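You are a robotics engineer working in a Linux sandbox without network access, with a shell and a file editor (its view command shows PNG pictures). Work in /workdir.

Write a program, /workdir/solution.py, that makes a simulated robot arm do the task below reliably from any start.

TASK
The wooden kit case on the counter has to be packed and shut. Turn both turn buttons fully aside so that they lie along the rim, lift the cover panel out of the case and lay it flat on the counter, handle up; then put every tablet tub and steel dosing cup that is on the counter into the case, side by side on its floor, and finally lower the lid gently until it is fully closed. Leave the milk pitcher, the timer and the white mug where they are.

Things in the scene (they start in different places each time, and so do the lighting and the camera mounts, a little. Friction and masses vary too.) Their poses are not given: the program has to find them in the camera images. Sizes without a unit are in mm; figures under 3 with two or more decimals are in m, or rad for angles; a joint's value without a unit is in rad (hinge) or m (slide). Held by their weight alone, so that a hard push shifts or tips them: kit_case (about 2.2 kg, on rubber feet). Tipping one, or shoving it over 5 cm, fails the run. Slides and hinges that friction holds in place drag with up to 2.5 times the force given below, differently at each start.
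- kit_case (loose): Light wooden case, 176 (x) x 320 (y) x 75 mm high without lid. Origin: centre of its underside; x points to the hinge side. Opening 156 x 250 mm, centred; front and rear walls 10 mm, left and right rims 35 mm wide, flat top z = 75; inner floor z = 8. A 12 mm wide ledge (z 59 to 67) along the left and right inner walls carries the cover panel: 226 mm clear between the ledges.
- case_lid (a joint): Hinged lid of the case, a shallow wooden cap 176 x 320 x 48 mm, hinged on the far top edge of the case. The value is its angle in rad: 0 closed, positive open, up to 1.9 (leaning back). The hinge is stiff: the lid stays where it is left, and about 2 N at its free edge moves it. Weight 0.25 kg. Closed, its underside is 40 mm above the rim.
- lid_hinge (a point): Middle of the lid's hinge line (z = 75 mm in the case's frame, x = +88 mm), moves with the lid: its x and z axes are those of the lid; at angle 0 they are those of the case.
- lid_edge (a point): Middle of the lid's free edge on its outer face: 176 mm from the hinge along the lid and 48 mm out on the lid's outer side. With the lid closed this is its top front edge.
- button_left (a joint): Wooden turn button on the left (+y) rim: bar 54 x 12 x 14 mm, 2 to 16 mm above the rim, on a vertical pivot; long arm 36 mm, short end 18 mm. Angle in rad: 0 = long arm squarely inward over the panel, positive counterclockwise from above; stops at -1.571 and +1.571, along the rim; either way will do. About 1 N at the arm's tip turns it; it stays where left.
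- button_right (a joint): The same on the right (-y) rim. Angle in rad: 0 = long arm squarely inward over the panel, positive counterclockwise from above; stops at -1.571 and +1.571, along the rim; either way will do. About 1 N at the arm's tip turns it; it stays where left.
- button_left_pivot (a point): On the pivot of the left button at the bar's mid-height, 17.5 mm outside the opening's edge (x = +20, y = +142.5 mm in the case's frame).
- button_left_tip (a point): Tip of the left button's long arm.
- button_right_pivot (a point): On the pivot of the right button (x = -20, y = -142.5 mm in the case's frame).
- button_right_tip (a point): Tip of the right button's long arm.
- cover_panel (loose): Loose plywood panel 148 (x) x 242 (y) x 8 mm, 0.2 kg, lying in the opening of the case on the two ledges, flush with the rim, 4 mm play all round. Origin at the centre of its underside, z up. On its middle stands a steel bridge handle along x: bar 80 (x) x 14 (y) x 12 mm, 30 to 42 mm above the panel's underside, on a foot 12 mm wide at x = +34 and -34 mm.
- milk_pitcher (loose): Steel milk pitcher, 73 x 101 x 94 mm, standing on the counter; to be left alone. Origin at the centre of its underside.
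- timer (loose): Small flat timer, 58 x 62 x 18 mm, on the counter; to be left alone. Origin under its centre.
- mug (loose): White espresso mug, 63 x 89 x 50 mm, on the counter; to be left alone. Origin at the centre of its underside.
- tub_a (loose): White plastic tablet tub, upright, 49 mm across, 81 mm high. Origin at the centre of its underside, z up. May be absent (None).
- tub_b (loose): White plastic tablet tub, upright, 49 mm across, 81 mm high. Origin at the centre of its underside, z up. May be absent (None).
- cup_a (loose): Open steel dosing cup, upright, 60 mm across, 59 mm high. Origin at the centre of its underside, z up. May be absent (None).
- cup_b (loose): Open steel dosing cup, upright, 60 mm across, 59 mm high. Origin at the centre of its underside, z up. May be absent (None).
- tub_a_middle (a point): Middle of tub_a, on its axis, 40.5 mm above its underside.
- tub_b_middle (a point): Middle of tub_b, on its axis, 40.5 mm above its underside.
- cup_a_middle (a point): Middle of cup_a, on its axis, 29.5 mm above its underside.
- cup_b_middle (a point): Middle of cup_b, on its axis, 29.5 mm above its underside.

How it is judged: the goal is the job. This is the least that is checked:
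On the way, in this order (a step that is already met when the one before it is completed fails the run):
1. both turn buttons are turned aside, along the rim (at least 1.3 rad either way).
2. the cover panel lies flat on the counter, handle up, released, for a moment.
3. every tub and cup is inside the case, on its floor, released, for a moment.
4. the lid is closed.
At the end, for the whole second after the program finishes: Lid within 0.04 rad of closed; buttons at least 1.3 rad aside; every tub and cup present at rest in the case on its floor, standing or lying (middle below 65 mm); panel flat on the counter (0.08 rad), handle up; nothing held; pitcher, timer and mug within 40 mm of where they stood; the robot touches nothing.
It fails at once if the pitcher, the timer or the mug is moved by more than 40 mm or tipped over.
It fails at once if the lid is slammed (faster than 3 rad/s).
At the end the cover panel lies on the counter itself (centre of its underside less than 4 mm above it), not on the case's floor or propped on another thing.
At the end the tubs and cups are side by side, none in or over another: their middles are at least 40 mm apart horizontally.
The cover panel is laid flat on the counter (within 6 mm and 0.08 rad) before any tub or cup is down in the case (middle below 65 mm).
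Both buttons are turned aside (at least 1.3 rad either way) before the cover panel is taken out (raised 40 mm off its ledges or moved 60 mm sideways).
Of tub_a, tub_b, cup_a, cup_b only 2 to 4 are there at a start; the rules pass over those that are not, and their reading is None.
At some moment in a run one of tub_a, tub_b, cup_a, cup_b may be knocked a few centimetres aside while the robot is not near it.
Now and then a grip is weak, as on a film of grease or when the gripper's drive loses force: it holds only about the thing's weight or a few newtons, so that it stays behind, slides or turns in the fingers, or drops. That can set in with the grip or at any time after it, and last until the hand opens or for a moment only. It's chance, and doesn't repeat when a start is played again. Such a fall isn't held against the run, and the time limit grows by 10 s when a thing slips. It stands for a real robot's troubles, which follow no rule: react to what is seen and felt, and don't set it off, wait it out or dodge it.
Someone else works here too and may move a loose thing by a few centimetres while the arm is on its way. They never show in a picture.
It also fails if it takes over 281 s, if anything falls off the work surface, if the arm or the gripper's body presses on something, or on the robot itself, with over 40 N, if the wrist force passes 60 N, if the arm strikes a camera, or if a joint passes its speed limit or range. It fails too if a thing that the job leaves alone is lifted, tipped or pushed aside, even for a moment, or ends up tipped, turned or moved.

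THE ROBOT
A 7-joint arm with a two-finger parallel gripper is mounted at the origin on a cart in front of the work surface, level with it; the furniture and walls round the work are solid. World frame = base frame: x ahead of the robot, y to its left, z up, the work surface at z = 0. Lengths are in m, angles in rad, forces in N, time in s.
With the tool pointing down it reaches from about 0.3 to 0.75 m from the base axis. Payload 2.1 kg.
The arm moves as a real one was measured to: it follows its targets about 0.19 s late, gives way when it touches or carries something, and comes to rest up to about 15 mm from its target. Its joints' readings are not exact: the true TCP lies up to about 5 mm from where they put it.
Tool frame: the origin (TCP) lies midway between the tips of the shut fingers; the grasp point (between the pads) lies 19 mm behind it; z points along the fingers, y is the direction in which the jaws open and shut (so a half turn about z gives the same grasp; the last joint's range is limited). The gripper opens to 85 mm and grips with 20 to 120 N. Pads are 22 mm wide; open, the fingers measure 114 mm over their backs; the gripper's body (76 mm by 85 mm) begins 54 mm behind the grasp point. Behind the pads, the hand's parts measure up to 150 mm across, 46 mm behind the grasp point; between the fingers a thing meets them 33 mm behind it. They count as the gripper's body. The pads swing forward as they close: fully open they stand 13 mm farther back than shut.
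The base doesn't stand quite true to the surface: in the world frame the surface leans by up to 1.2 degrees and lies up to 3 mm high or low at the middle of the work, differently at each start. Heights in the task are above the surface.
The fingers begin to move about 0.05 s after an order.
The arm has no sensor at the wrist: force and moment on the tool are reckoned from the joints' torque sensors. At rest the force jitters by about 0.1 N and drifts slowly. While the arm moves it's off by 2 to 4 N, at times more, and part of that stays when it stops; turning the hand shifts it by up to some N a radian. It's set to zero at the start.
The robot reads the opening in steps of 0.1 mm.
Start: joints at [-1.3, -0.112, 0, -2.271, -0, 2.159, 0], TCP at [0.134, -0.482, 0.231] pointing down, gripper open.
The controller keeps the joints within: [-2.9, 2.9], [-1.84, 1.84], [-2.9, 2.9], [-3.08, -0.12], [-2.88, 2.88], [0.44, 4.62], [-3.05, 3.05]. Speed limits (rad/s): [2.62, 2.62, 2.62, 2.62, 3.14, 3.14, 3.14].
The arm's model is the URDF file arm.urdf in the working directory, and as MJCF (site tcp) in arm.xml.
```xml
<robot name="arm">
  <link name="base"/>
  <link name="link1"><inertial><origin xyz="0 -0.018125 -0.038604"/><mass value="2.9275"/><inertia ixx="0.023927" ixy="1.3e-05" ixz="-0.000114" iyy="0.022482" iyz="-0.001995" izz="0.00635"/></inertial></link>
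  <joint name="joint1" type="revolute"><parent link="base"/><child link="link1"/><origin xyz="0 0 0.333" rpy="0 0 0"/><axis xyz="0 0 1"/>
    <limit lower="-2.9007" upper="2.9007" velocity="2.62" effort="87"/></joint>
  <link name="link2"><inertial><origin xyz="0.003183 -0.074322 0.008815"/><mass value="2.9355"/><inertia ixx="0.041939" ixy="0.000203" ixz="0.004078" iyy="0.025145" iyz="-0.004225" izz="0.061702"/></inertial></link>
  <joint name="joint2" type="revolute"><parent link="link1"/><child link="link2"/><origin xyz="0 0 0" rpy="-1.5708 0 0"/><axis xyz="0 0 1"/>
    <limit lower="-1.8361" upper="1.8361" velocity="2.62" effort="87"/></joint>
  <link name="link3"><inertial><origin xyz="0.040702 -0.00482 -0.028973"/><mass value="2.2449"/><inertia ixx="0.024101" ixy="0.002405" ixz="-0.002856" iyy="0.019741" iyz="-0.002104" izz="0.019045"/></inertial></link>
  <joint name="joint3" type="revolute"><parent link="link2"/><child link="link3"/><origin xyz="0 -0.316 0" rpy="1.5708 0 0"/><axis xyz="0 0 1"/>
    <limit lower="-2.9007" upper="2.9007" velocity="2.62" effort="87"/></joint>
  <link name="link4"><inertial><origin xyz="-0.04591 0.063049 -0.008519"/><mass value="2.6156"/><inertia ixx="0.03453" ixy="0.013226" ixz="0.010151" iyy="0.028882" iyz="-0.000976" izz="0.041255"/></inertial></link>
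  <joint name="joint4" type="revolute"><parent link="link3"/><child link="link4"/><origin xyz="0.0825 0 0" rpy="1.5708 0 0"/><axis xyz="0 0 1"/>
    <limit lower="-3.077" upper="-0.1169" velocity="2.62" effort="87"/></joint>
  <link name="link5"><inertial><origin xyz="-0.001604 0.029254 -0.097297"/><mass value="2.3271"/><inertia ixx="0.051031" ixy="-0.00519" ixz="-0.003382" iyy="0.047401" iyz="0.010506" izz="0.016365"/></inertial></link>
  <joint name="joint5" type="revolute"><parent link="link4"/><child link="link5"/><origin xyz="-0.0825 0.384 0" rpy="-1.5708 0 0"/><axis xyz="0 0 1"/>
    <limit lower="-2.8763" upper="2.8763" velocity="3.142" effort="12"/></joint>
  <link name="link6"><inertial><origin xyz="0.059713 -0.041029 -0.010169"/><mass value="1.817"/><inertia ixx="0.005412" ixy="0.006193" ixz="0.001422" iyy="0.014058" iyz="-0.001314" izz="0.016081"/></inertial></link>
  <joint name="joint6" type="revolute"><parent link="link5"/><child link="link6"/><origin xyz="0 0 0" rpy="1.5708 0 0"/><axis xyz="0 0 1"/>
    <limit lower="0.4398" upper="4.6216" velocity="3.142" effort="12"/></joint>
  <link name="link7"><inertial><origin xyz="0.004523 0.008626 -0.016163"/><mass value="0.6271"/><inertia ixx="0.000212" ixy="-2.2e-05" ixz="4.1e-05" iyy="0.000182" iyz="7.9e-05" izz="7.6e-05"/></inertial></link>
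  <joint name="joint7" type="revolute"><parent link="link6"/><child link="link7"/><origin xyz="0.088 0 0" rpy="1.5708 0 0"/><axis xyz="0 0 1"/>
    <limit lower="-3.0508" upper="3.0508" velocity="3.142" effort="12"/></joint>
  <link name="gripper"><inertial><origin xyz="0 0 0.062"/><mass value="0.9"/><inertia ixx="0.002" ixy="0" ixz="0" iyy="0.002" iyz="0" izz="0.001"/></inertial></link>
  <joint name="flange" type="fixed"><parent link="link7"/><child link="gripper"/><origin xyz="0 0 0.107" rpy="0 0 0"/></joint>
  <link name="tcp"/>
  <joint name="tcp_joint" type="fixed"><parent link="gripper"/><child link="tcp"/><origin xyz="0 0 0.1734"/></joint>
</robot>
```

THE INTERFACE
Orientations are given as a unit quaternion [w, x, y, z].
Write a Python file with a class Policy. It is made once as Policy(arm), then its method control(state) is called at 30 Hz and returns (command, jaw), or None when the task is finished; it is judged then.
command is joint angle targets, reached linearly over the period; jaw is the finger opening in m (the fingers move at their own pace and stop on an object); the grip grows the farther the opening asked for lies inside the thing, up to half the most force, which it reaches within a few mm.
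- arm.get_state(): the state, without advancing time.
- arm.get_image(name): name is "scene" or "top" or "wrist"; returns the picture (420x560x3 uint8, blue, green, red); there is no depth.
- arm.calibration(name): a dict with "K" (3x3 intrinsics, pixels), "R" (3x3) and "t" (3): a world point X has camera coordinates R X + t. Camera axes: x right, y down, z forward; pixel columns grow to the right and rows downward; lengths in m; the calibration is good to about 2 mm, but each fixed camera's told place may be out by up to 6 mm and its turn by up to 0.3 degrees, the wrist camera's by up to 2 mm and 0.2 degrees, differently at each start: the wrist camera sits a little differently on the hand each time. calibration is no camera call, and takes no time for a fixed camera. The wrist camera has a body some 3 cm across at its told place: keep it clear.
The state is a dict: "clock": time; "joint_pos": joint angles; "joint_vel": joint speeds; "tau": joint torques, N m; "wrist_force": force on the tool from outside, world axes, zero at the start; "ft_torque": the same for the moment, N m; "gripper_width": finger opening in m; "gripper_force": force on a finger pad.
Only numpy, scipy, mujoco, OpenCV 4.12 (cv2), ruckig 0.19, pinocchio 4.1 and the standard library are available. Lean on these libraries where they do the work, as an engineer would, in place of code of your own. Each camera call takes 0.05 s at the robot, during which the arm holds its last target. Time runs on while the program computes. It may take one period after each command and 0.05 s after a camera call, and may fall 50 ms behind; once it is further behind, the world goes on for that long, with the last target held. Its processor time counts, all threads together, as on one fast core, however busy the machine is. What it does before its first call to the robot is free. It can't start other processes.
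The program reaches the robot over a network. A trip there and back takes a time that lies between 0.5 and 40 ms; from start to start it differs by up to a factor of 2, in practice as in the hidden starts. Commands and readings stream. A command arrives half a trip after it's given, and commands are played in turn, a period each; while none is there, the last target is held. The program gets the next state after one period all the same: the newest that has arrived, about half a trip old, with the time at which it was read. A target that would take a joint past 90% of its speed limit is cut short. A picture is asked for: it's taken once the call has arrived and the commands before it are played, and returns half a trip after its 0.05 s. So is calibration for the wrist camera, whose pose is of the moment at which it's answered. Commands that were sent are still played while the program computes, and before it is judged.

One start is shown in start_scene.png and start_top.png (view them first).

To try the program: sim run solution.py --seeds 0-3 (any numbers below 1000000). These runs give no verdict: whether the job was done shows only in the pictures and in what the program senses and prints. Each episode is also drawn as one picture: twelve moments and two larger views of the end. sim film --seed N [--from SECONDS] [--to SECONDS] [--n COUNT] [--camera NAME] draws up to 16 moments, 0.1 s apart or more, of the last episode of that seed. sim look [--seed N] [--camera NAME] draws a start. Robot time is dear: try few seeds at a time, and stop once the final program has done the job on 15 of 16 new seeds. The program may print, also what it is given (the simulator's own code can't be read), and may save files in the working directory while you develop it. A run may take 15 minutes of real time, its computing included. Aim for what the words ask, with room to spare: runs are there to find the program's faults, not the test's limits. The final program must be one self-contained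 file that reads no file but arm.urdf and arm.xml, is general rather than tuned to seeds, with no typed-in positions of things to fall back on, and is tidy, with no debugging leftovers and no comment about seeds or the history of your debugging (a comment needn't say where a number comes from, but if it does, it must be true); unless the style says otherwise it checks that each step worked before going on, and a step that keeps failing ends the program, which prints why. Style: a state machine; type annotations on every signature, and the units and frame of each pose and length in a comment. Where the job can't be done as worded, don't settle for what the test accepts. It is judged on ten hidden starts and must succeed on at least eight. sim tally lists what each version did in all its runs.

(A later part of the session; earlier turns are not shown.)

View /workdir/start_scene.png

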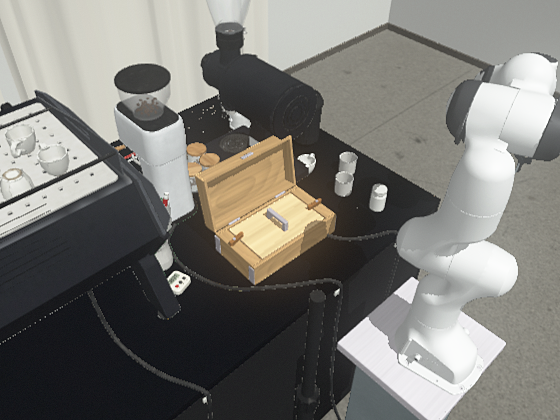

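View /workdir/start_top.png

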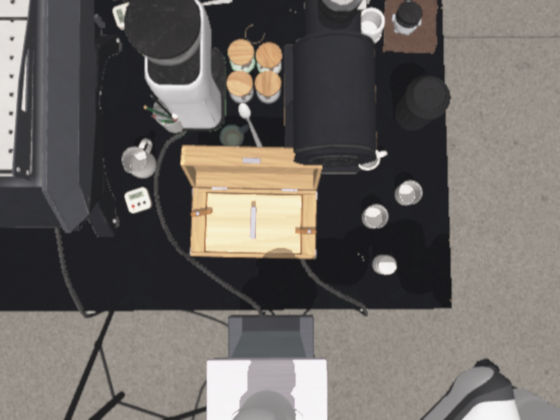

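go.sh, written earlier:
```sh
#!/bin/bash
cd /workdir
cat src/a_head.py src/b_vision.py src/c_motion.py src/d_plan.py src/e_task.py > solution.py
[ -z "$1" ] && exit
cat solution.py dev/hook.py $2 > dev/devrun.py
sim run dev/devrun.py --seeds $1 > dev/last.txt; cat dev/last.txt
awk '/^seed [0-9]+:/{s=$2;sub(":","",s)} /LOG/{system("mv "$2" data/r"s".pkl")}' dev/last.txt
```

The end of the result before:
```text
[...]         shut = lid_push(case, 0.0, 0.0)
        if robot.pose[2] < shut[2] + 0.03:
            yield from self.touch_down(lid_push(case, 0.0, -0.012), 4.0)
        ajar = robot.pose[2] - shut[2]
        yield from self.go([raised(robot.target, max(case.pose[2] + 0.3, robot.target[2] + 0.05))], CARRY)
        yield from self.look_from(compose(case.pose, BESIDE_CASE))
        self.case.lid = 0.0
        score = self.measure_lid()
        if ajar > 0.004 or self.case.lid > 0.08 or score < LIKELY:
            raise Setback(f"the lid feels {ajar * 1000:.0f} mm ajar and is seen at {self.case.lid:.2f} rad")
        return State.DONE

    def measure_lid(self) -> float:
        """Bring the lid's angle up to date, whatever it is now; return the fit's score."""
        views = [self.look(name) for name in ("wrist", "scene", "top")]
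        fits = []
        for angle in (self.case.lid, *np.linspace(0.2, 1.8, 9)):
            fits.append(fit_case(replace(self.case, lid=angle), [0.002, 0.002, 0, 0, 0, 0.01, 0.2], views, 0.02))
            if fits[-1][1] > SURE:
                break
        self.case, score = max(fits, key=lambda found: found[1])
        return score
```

```bash
cd /workdir; PYTHONPATH=dev python3 - <<'E'
from ed import ed
ed('b_vision.py',
(("def fit(shape","def case_solids"),'''@dataclass
class Match:
    """A model's outline samples paired with the edges found in one view."""
    index: int              # of the view
    blend: Array            # see `outline`
    normals: Array
    edges: Array            # px
    weights: Array
    hits: Array             # which samples already lie on a clear edge


def fit(shape: Callable[[Array], Sequence[Array]], guess: Array, spread: Sequence[float],
        views: Sequence[View], finish: Finish, reach: float) -> tuple[Array, float]:
    """Fit the outline of convex solids to pictures.

    `shape` gives the solids' world corners (m) for some parameters; `spread` says how far each
    parameter is expected from `guess` (0 fixes it); edges are sought within `reach` (m) at
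    first. Returns the parameters and the score: the share of the visible outline on an edge.
    """
    basis = np.diag(spread)[:, np.flatnonzero(spread)]
    free = basis.shape[1]

    def unpack(unknowns: Array) -> tuple[Array, Array]:
        """The parameters and each view's shift (px), from multiples of their spreads and slops."""
        return guess + basis @ unknowns[:free], unknowns[free:].reshape(-1, 2) * [[v.slop] for v in views]

    def match(unknowns: Array, distance: float) -> list[Match]:
        parameters, shifts = unpack(unknowns)
        solids = shape(parameters)
        corners, matches = np.vstack(solids), []
        for index, view in enumerate(views):
            blend, normals = outline(view, solids, shifts[index])
            if len(blend) >= 6:
                points = blend @ view.project(corners) + shifts[index]
                scale = view.scale(corners.mean(axis=0))
                span = max(3.0, (distance + 0.002) * scale)
                offsets, clarity = find_edges(view, finish, points, normals, span)
                weights = clarity / np.sqrt(1 + (3 * offsets / span) ** 4)
                hits = (np.abs(offsets) < 0.7 + 0.0008 * scale) & (clarity > 0.4)
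                matches.append(Match(index, blend, normals, points + offsets[:, None] * normals, weights, hits))
        return matches

    def residuals(unknowns: Array, matches: list[Match]) -> Array:
        parameters, shifts = unpack(unknowns)
        corners, parts = np.vstack(shape(parameters)), [2 * unknowns]
        for m in matches:
            points = m.blend @ views[m.index].project(corners) + shifts[m.index]
            parts.append(m.weights * np.sum((points - m.edges) * m.normals, axis=1))
        return np.concatenate(parts)

    solution = np.zeros(free + 2 * len(views))
    for share in (1.0, 1.0, 0.5, 0.25, 0.1, 0.0):
        matches = match(solution, share * reach)
        solution = least_squares(residuals, solution, max_nfev=2, x_scale=1e3, args=(matches,)).x
    hits = [m.hits for m in match(solution, 0.0)]
    return unpack(solution)[0], float(np.mean(np.concatenate(hits))) if hits else 0.0


'''),
('''    found, score = fit(lambda p: [bar(p[0], corners) + [p[1], p[2], 0]], np.array([turns[np.argmax(redness)], 0, 0]),
                       [0.2, 0.003, 0.003], [view], Finish.BUTTON, 0.005)''','''    guess = np.array([turns[np.argmax(redness)], 0.0, 0.0])      # the turn, and a world x, y shift (m)
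    found, score = fit(lambda p: [bar(p[0], corners) + [p[1], p[2], 0]], guess, [0.2, 0.003, 0.003],
                       [view], Finish.BUTTON, 0.005)'''),
('''    """A tub or cup."""''','''    """A tub or cup, as seen."""'''),
('''class Case:
    pose: Array
''','''class Case:
    pose: Array             # of the case frame
'''))
ed('d_plan.py',
("    offset = 0.022 * np.array([np.cos(slope), 0, -np.sin(slope)]) + gap * np.array([np.sin(slope), 0, np.cos(slope)])\n","    offset = Rotation.from_euler(\"y\", slope).apply([0.022, 0.0, gap])    # m, case frame, from the edge\n"),
("def item_column(item: Item) -> Column:\n",'def item_column(item: Item) -> Column:\n    """The room that a tub or cup takes up."""\n'),
("class Grasp:\n",'class Grasp:\n    """How a tub or cup is gripped."""\n'))
ed('e_task.py',
("        return item.score < 0.9 and mug.score > max(item.score + 0.1, 0.45)","        margin = 0.1 if item.score > 0.75 else -0.05     # from straight above, a cup fits both\n        return item.score < 0.9 and mug.score > item.score + margin"),
(("    def touch_down","    def grip("),'''    def touch_down(self, goal: Array, limit: float) -> Steps[None]:
        """Lower the hand gently to a pose, or until it bears `limit` (N)."""
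        yield from self.robot.press([goal], TOUCH, limit, UP)

'''),
("    def weak(self) -> bool:\n",'    def weak(self) -> bool:\n        """Whether the pads have lost their force."""\n'),
("the panel's pose, if it is out of its seat","the panel's pose, once it has been gripped"),
('''        ranks = [(item.score < 0.6, cramped(index), item.kind is CUP, item.pose[0]) for index, item in enumerate(items)]
''','''        ranks = [(item.score < 0.6, cramped(index), item.kind is CUP, item.pose[0])
                 for index, item in enumerate(items)]
'''),
(("    def turn_buttons","    def level_case"),'''    def turn_buttons(self) -> Steps[State]:
        """Push each button round to its front stop, and look that it is there."""
        view = yield from self.look_at_case()
        for side in (RIGHT, LEFT):
            turn, score = find_button(view, self.case, side)
            if score < LIKELY:
                raise Setback("a button is not seen clearly")
            if abs(turn) < ASIDE:
                yield from self.push_button(side, turn)
        view = yield from self.look_at_case()
        turns = [find_button(view, self.case, side) for side in (RIGHT, LEFT)]
        text = "buttons at {:.2f} and {:.2f} rad".format(*(turn for turn, _ in turns))
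        if any(abs(turn) < ASIDE or score < LIKELY for turn, score in turns):
            raise Setback(text)
        self.report(text)
        return State.GRASP_PANEL if self.panel is None else State.INSPECT_CASE

    def push_button(self, side: int, turn: float) -> Steps[None]:
        """Sweep a button from `turn` (rad) to its stop with the shut fingertips."""
        robot = self.robot

        def behind(height: float) -> Array:
            return button_push(self.case, side, turn, 0.009, height)

        yield from self.travel(behind(0.14), jaw=0.0)
        yield from robot.settle(0.003)
        yield from self.go([behind(RIM_Z + 0.011)], SLOW)
        if self.panel is None:       # the seated panel gives the exact height to push at
            yield from self.touch_down(behind(RIM_Z - 0.018), 4.0)
            error = to_local(self.case.pose, robot.pose[:3])[2] - FINGER_HALF[0] * np.sin(LEAN) - RIM_Z
            if abs(error) > 0.009:
                raise Setback("the fingers did not come down beside the button")
            self.level_case(side, error)
        yield from self.go([behind(PUSH_Z)], SLOW)
        yield from robot.settle()
        sweep = [button_push(self.case, side, t, 0.0, PUSH_Z) for t in np.linspace(turn, np.pi / 2, 10)]
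        sweep.append(button_push(self.case, side, np.pi / 2, -0.014, PUSH_Z))
        yield from robot.press(sweep, 0.03, 6.0, -side * rotation(self.case.pose)[:, 1])
        yield from self.go([button_push(self.case, side, np.pi / 2, 0.006, PUSH_Z + 0.003)], SLOW)

'''),
("OVER_CASE = np","PUSH_Z = RIM_Z + 0.0065     # m, case frame: the TCP's height when it pushes a button\nOVER_CASE = np"),
("is it flat on the counter, clear of the case?","it must lie flat on the counter."),
("        if score > LIKELY and np.ptp(gaps) < 0.012 and abs(np.mean(gaps)) < 0.012:\n","        flat = np.ptp(gaps) < 0.012 and abs(np.mean(gaps)) < 0.012\n        if score > LIKELY and flat and not case.surrounds(board):\n"),
(("    def inspect_case","    def make_room"),'''    def inspect_case(self) -> Steps[State]:
        """See what is properly in the case, and choose the next thing to pick."""
        view = yield from self.look_at_case()
        self.loose = self.loose_items()
        self.stowed, misplaced = self.sort_contents((yield from self.see_contents(view)))
        if misplaced:
            self.item = misplaced[0]
            return State.PICK_ITEM
        if len(self.stowed) >= self.wanted:
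            self.loose = [item for item in self.loose if item.score > 0.6]
            if not self.loose:
                self.report(f"{len(self.stowed)} items are in the case, none on the counter")
                for turn, score in (find_button(view, self.case, side) for side in (RIGHT, LEFT)):
                    if score > LIKELY and abs(turn) < ASIDE:
                        raise Setback("a button has been knocked back", State.TURN_BUTTONS)
                return State.CLOSE_LID
        if not self.loose:       # the arm may be hiding one
            yield from self.look_from(compose(self.case.pose, BESIDE_CASE))
            self.loose = self.loose_items()
        if not self.loose:
            raise Setback(f"only {len(self.stowed)} of {self.wanted} items are seen")
        self.item = self.make_room(self.loose[0])
        return State.PICK_ITEM

    def see_contents(self, view: View) -> Steps[list[Item]]:
        """The things in or on the case, from the wrist picture over it and a second if in doubt."""
        floor = self.ground(self.case.pose)
        pixels = [pixel for pixel, _, _ in self.patches(view)
                  if self.case.surrounds(view.lift(pixel, floor + RIM_Z + 0.02))]
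        inside = [identify([view], pixel, floor) for pixel in pixels]
        if any(item.score < SURE for item in inside):
            views = [view, (yield from self.look_at_case(0.07))]
            for index, pixel in enumerate(pixels):
                if inside[index].score < SURE:
                    resting, propped = identify(views, pixel, floor), identify_propped(views, pixel, floor)
                    inside[index] = propped if propped.score > resting.score + 0.1 else resting
        return distinct([item for item in inside if item.score > 0.4])

'''),
(("        for item in distinct([item for item in seen if item.score > 0.4]):","        hover = max("),'''        for item in seen:
            local = to_local(self.case.pose, item.corners)
            down = local[:, 2].min() < FLOOR_Z + 0.012 and local[:, 2].max() < RIM_Z + 0.03
            if down and np.all(np.abs(local.mean(axis=0)[:2]) < CAVITY_HALF):
                stowed.append(item)
            elif item.score > LIKELY and self.case.surrounds(item.pose):
                misplaced.append(item)
        return stowed, misplaced

    def sight_item(self) -> Steps[tuple[Item, list[Column]]]:
        """Find the chosen item with the wrist camera; return it and the obstacles round it."""
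        case, expected = self.case, self.item
        obstacles = case_columns(case) + self.others
        outlook = compose(plan_grasp(expected, obstacles).pose, np.array([-0.03, 0, 0, 0, 0, 0]))
        outlook[1:3] = self.inboard(outlook[1]), case.pose[2] + 0.2
        view = yield from self.look_from(outlook)
        seen = [identify([view], pixel, self.ground(point)) for pixel, point, _ in self.patches(view)
                if not self.left_alone(point)]
        if case.surrounds(expected.pose):
            item = fit_item(expected, [0.003, 0.003, 0.003, 0.05, 0.05, 0], [view], 0.008)
            neighbours = self.stowed
        else:
            near = [one for one in seen if np.linalg.norm(one.pose[:2] - expected.pose[:2]) < 0.1
                    and one.score > LIKELY and not self.is_mug(view, one)]
            if not near:
                if len(self.stowed) >= self.wanted:
                    self.others.append(Column(expected.pose[:2], 0.0, (0, 0), 0.04, 0.1))
                raise Setback("no tub or cup is where one was seen", State.INSPECT_CASE)
            item = min(near, key=lambda one: np.linalg.norm(one.pose[:2] - expected.pose[:2]))
            neighbours = [one for one in seen if one.score > 0.4]
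            neighbours += [one for one in self.loose if not view.shows(view.project(one.corners)).all()]
        return item, obstacles + [item_column(one) for one in neighbours
                                  if np.linalg.norm(one.pose[:3] - item.pose[:3]) > 0.035]

    def pick_item(self) -> Steps[State]:
        """Plan a grasp of the chosen item, look once more from just above it, and grip it."""
        robot, case = self.robot, self.case
        item, obstacles = yield from self.sight_item()
        grasp = plan_grasp(item, obstacles)
        if grasp.gap < -0.002 and not item.upright:
            yield from self.drag(item, plan_drag(item, obstacles), grasp.pose[5])
            raise Setback(f"the lying {item.kind.name} had to be drawn clear first", State.INSPECT_CASE)
'''),
('''            self.item = item
            raise Setback(f"the {item.kind.name} has moved")''','''            self.item = item
            raise Setback(f"the {item.kind.name} has moved", State.INSPECT_CASE if case.surrounds(item.pose) else None)'''),
(("    def drag(","    def stow_item"),'''    def drag(self, item: Item, shift: Array, yaw: float) -> Steps[None]:
        """Draw a lying item by a world shift (m), the shut fingertips on top of it at a yaw (rad)."""
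        robot = self.robot
        top = np.r_[item.pose[:2], item.corners[:, 2].max(), 0.0, 0.0, yaw]
        yield from self.travel(raised(top, self.case.pose[2] + 0.14), jaw=0.0)
        yield from self.go([raised(top, top[2] + 0.012)], SLOW)
        yield from self.touch_down(raised(top, top[2] - 0.012), 3.0)
        start = raised(robot.target, robot.target[2] - 0.004)
        yield from robot.press([start, start + np.r_[shift, 0, 0, 0]], TOUCH, 8.0, -shift / np.linalg.norm(shift))

'''),
("        yield from self.carry([raised(goal, robot.target[2])], 0.15)\n","        height = max(robot.target[2], goal[2] + CLEAR_Z - FLOOR_Z)\n        yield from self.carry([raised(robot.target, height), raised(goal, height)], 0.15)\n"))
ed('e_task.py',('''            self.item = item
            raise Setback(f"the {item.kind.name} has moved", State.INSPECT_CASE if case.surrounds(item.pose) else None)''','''            raise Setback(f"the {item.kind.name} has moved", State.INSPECT_CASE)'''))
E
sed -i "s/'%.1f touch above goal %.1f  local %s dF %s'%(self.robot.state\['clock'\],r\*1000,/'%.1f touch above goal %.1f  local %s dF %s'%(self.robot.state['clock'],(self.robot.pose[2]-goal[2])*1000,/" dev/hook.py
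sed -i "s/PANEL_T=(2.0,3.2);ITEM_DROPS=3;ITEM_T=(0.7,4.8)/PANEL_T=(2.0,2.7);ITEM_DROPS=3;ITEM_T=(1.5,3.4)/" dev/inject.py; dev/go.sh 13,16-18 dev/inject.py || true
```

```text
seed 13: ran (119.32 s, 7.72 s of it while the program computed)
  peaks (forces smoothed over 0.04 s; joint_speed as a share of its limit): {'wrist_N': 9.35, 'joint_speed': 0.4}; upsets: ['tub_a was moved 32 mm at 38.0 s', 'tub_a knocked at 50.0 s']
  printed:
       4.8 s  found the case and cup, tub, tub, cup
      24.9 s  buttons at 1.57 and 1.58 rad
           inject at 30.9 for 0.35
      31.4 s  LAY_PANEL: the panel slipped out of the fingers
      34.2 s  the panel lies flat on the counter
           inject at 43.9 for 0.35
      44.5 s  STOW_ITEM: the tub slipped out of the fingers
           inject at 64.4 for 0.35
      61.8 s  set a tub down in the case
           inject at 80.4 for 0.35
      78.2 s  set a cup down in the case
      94.6 s  set a cup down in the case
      99.2 s  INSPECT_CASE: only 3 of 4 items are seen
     103.8 s  INSPECT_CASE: only 3 of 4 items are seen
     108.3 s  INSPECT_CASE: only 3 of 4 items are seen
     112.9 s  INSPECT_CASE: only 3 of 4 items are seen
     117.4 s  INSPECT_CASE: only 3 of 4 items are seen
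     117.4 s  giving up: INSPECT_CASE failed 5 times
    LOG /workdir/data/run_4759714360.pkl
seed 16: stopped at 181.02 s: the program stopped with an error, or used up its computing time (181.02 s, 17.56 s of it while the program computed)
  peaks (forces smoothed over 0.04 s; joint_speed as a share of its limit): {'wrist_N': 17.71, 'joint_speed': 0.45}; upsets: ['tub_a was moved 20 mm at 6.5 s']
  printed:
    Traceback (most recent call last):
      File "/workdir/dev/devrun.py", line 1569, in control2
        r=_c2(self,st)
      File "/workdir/dev/devrun.py", line 1557, in control
        fn='/workdir/data/run_%d.pkl'%(_t.time_ns()//1000%10**10); pickle.dump(_LOG,open(fn,'wb')); print('LOG',fn)
                                                                   ~~~~~~~~~~~^^^^^^^^^^^^^^^^^^^^
    OSError: [Errno 27] File too large
       4.7 s  found the case and tub, tub, cup, cup
      24.8 s  buttons at 1.56 and 1.58 rad
           inject at 30.3 for 0.35
      30.8 s  LAY_PANEL: the panel slipped out of the fingers
      33.5 s  CHECK_PANEL: the panel is not flat on the counter
      46.9 s  the panel lies flat on the counter
           inject at 58.3 for 0.35
      58.8 s  STOW_ITEM: the cup slipped out of the fingers
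           inject at 68.7 for 0.14
      69.0 s  STOW_ITEM: the tub slipped out of the fingers
           inject at 79.5 for 0.10
      86.9 s  set a tub down in the case
     102.8 s  STOW_ITEM: something is in the cup's way
     108.7 s  set a cup down in the case
     122.9 s  STOW_ITEM: something is in the cup's way
     128.0 s  set a cup down in the case
     142.4 s  STOW_ITEM: something is in the cup's way
     147.6 s  set a cup down in the case
     161.8 s  STOW_ITEM: something is in the cup's way
     166.9 s  set a cup down in the case
     181.0 s  STOW_ITEM: something is in the cup's way
     181.0 s  giving up: STOW_ITEM failed 5 times
seed 17: ran (108.14 s, 4.38 s of it while the program computed)
  peaks (forces smoothed over 0.04 s; joint_speed as a share of its limit): {'wrist_N': 9.32, 'joint_speed': 0.39}; upsets: ['cup_b knocked at 41.4 s']
  printed:
       4.7 s  found the case and tub, cup
      25.3 s  buttons at 1.58 and 1.57 rad
           inject at 31.1 for 0.35
      30.1 s  LAY_PANEL: the grip weakened
      33.6 s  CHECK_PANEL: the panel is not flat on the counter
      47.4 s  the panel lies flat on the counter
           inject at 57.7 for 0.10
      56.7 s  STOW_ITEM: the grip weakened
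           inject at 68.6 for 0.10
           inject at 77.2 for 0.14
      75.0 s  set a tub down in the case
      91.6 s  set a cup down in the case
      94.0 s  2 items are in the case, none on the counter
     106.4 s  done: 2 items packed, lid closed
    LOG /workdir/data/run_4721098338.pkl
seed 18: ran (94.28 s, 3.93 s of it while the program computed)
  peaks (forces smoothed over 0.04 s; joint_speed as a share of its limit): {'wrist_N': 11.12, 'joint_speed': 0.52}; upsets: ['tub_b knocked at 8.0 s', 'tub_b was moved 35 mm at 50.2 s']
  printed:
       4.8 s  found the case and cup, tub
      24.0 s  buttons at 1.56 and 1.56 rad
           inject at 29.6 for 0.14
      29.8 s  LAY_PANEL: the panel slipped out of the fingers
      32.5 s  CHECK_PANEL: the panel is not flat on the counter
      45.8 s  the panel lies flat on the counter
           inject at 63.5 for 0.35
      61.8 s  set a tub down in the case
           inject at 80.9 for 0.10
      78.1 s  set a cup down in the case
      80.5 s  2 items are in the case, none on the counter
      92.6 s  done: 2 items packed, lid closed
    LOG /workdir/data/run_4705548517.pkl
seed 13 drawn, picture: /workdir/pics/film_45_13.png
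seed 16 drawn, picture: /workdir/pics/film_45_16.png
seed 17 drawn, picture: /workdir/pics/film_45_17.png
seed 18 drawn, picture: /workdir/pics/film_45_18.png
4 run
sh: -c: line 1: syntax error near unexpected token `('
sh: -c: line 1: `mv pickle.dump(_LOG,open(fn,'wb')); data/r16.pkl'
```

```bash
cd /workdir; python3 dev/lib.py 13 42 100 all | grep  'report\|v1w\|v2w\|prop' | head -40; python3 dev/lib.py 13 44 48 all >/dev/null; sim film --seed 16 --from 57 --to 130 --n 16 --camera wrist; sed -i "s|/LOG/|/^ *LOG/|" dev/go.sh; rm -f data/run_*; sed -i "s/name,v.image,v.K/name,cv2.imencode('.png',v.image)[1],v.K/; s/v.hidden.copy()/cv2.imencode('.png',v.hidden)[1]/" dev/hook.py
python3 - <<'E'
s=open('dev/lib.py').read()
s=s.replace("def load(s): return pickle.load(open(f'/workdir/data/r{s}.pkl','rb'))","""def load(s):
    L=pickle.load(open(f'/workdir/data/r{s}.pkl','rb'))
    L['views']=[tuple(cv2.imdecode(a,-1) if i in(2,7) and x[2].ndim<3 else a for i,a in enumerate(x)) for x in L['views']];return L""")
open('dev/lib.py','w').write(s)
E
```

View /workdir/pics/film_45_13.png

View /workdir/pics/film_45_16.png

```text
44.4 report >>>>>> STOW_ITEM: the tub slipped out of the fingers
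49.7 identify v1w cup [ 0.5141 -0.3098  0.0316  0.      0.      0.    ] 1.00
49.7 identify v1w tub [ 0.5838 -0.3705  0.0406  0.      0.      0.    ] 1.00
49.7 identify v1w cup [ 0.7065 -0.2205  0.0283  0.      1.5708  2.3486] 0.14
61.8 report >>>>>> set a tub down in the case
64.1 identify v1w tub [0.5577 0.0836 0.0499 0.     0.     0.    ] 1.00
66.8 identify v1w tub [ 0.4075 -0.5135  0.023   0.      1.5708  0.0257] 0.34
66.8 identify v1w cup [ 0.4093 -0.3142  0.0308  0.      0.      0.    ] 1.00
66.8 identify v1w cup [ 0.5159 -0.3098  0.0281  0.      0.      0.    ] 1.00
66.8 identify v1w tub [ 0.2544 -0.4355  0.0243  0.      1.5708  1.5509] 0.27
74.0 identify v1w tub [0.5595 0.0878 0.0492 0.     0.     0.    ] 0.63
78.1 report >>>>>> set a cup down in the case
80.5 identify v1w cup [0.4891 0.086  0.0396 0.     0.     0.    ] 1.00
80.5 identify v1w tub [0.5574 0.0836 0.0498 0.     0.     0.    ] 1.00
83.0 identify v1w tub [ 0.5273 -0.5143  0.0223  0.      1.5708  0.0243] 0.33
83.0 identify v1w cup [ 0.5146 -0.31    0.0299  0.      0.      0.    ] 1.00
90.6 identify v1w cup [0.4907 0.0885 0.0405 0.     0.     0.    ] 0.95
94.5 report >>>>>> set a cup down in the case
96.9 identify v1w cup [ 0.4807 -0.0113  0.0375  0.      0.      0.    ] 1.00
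96.9 identify v1w cup [0.4892 0.086  0.0396 0.     0.     0.    ] 1.00
96.9 identify v1w tub [0.5574 0.0835 0.0498 0.     0.     0.    ] 1.00
99.2 report >>>>>> INSPECT_CASE: only 3 of 4 items are seen
picture: /workdir/pics/part_1_16.png
```

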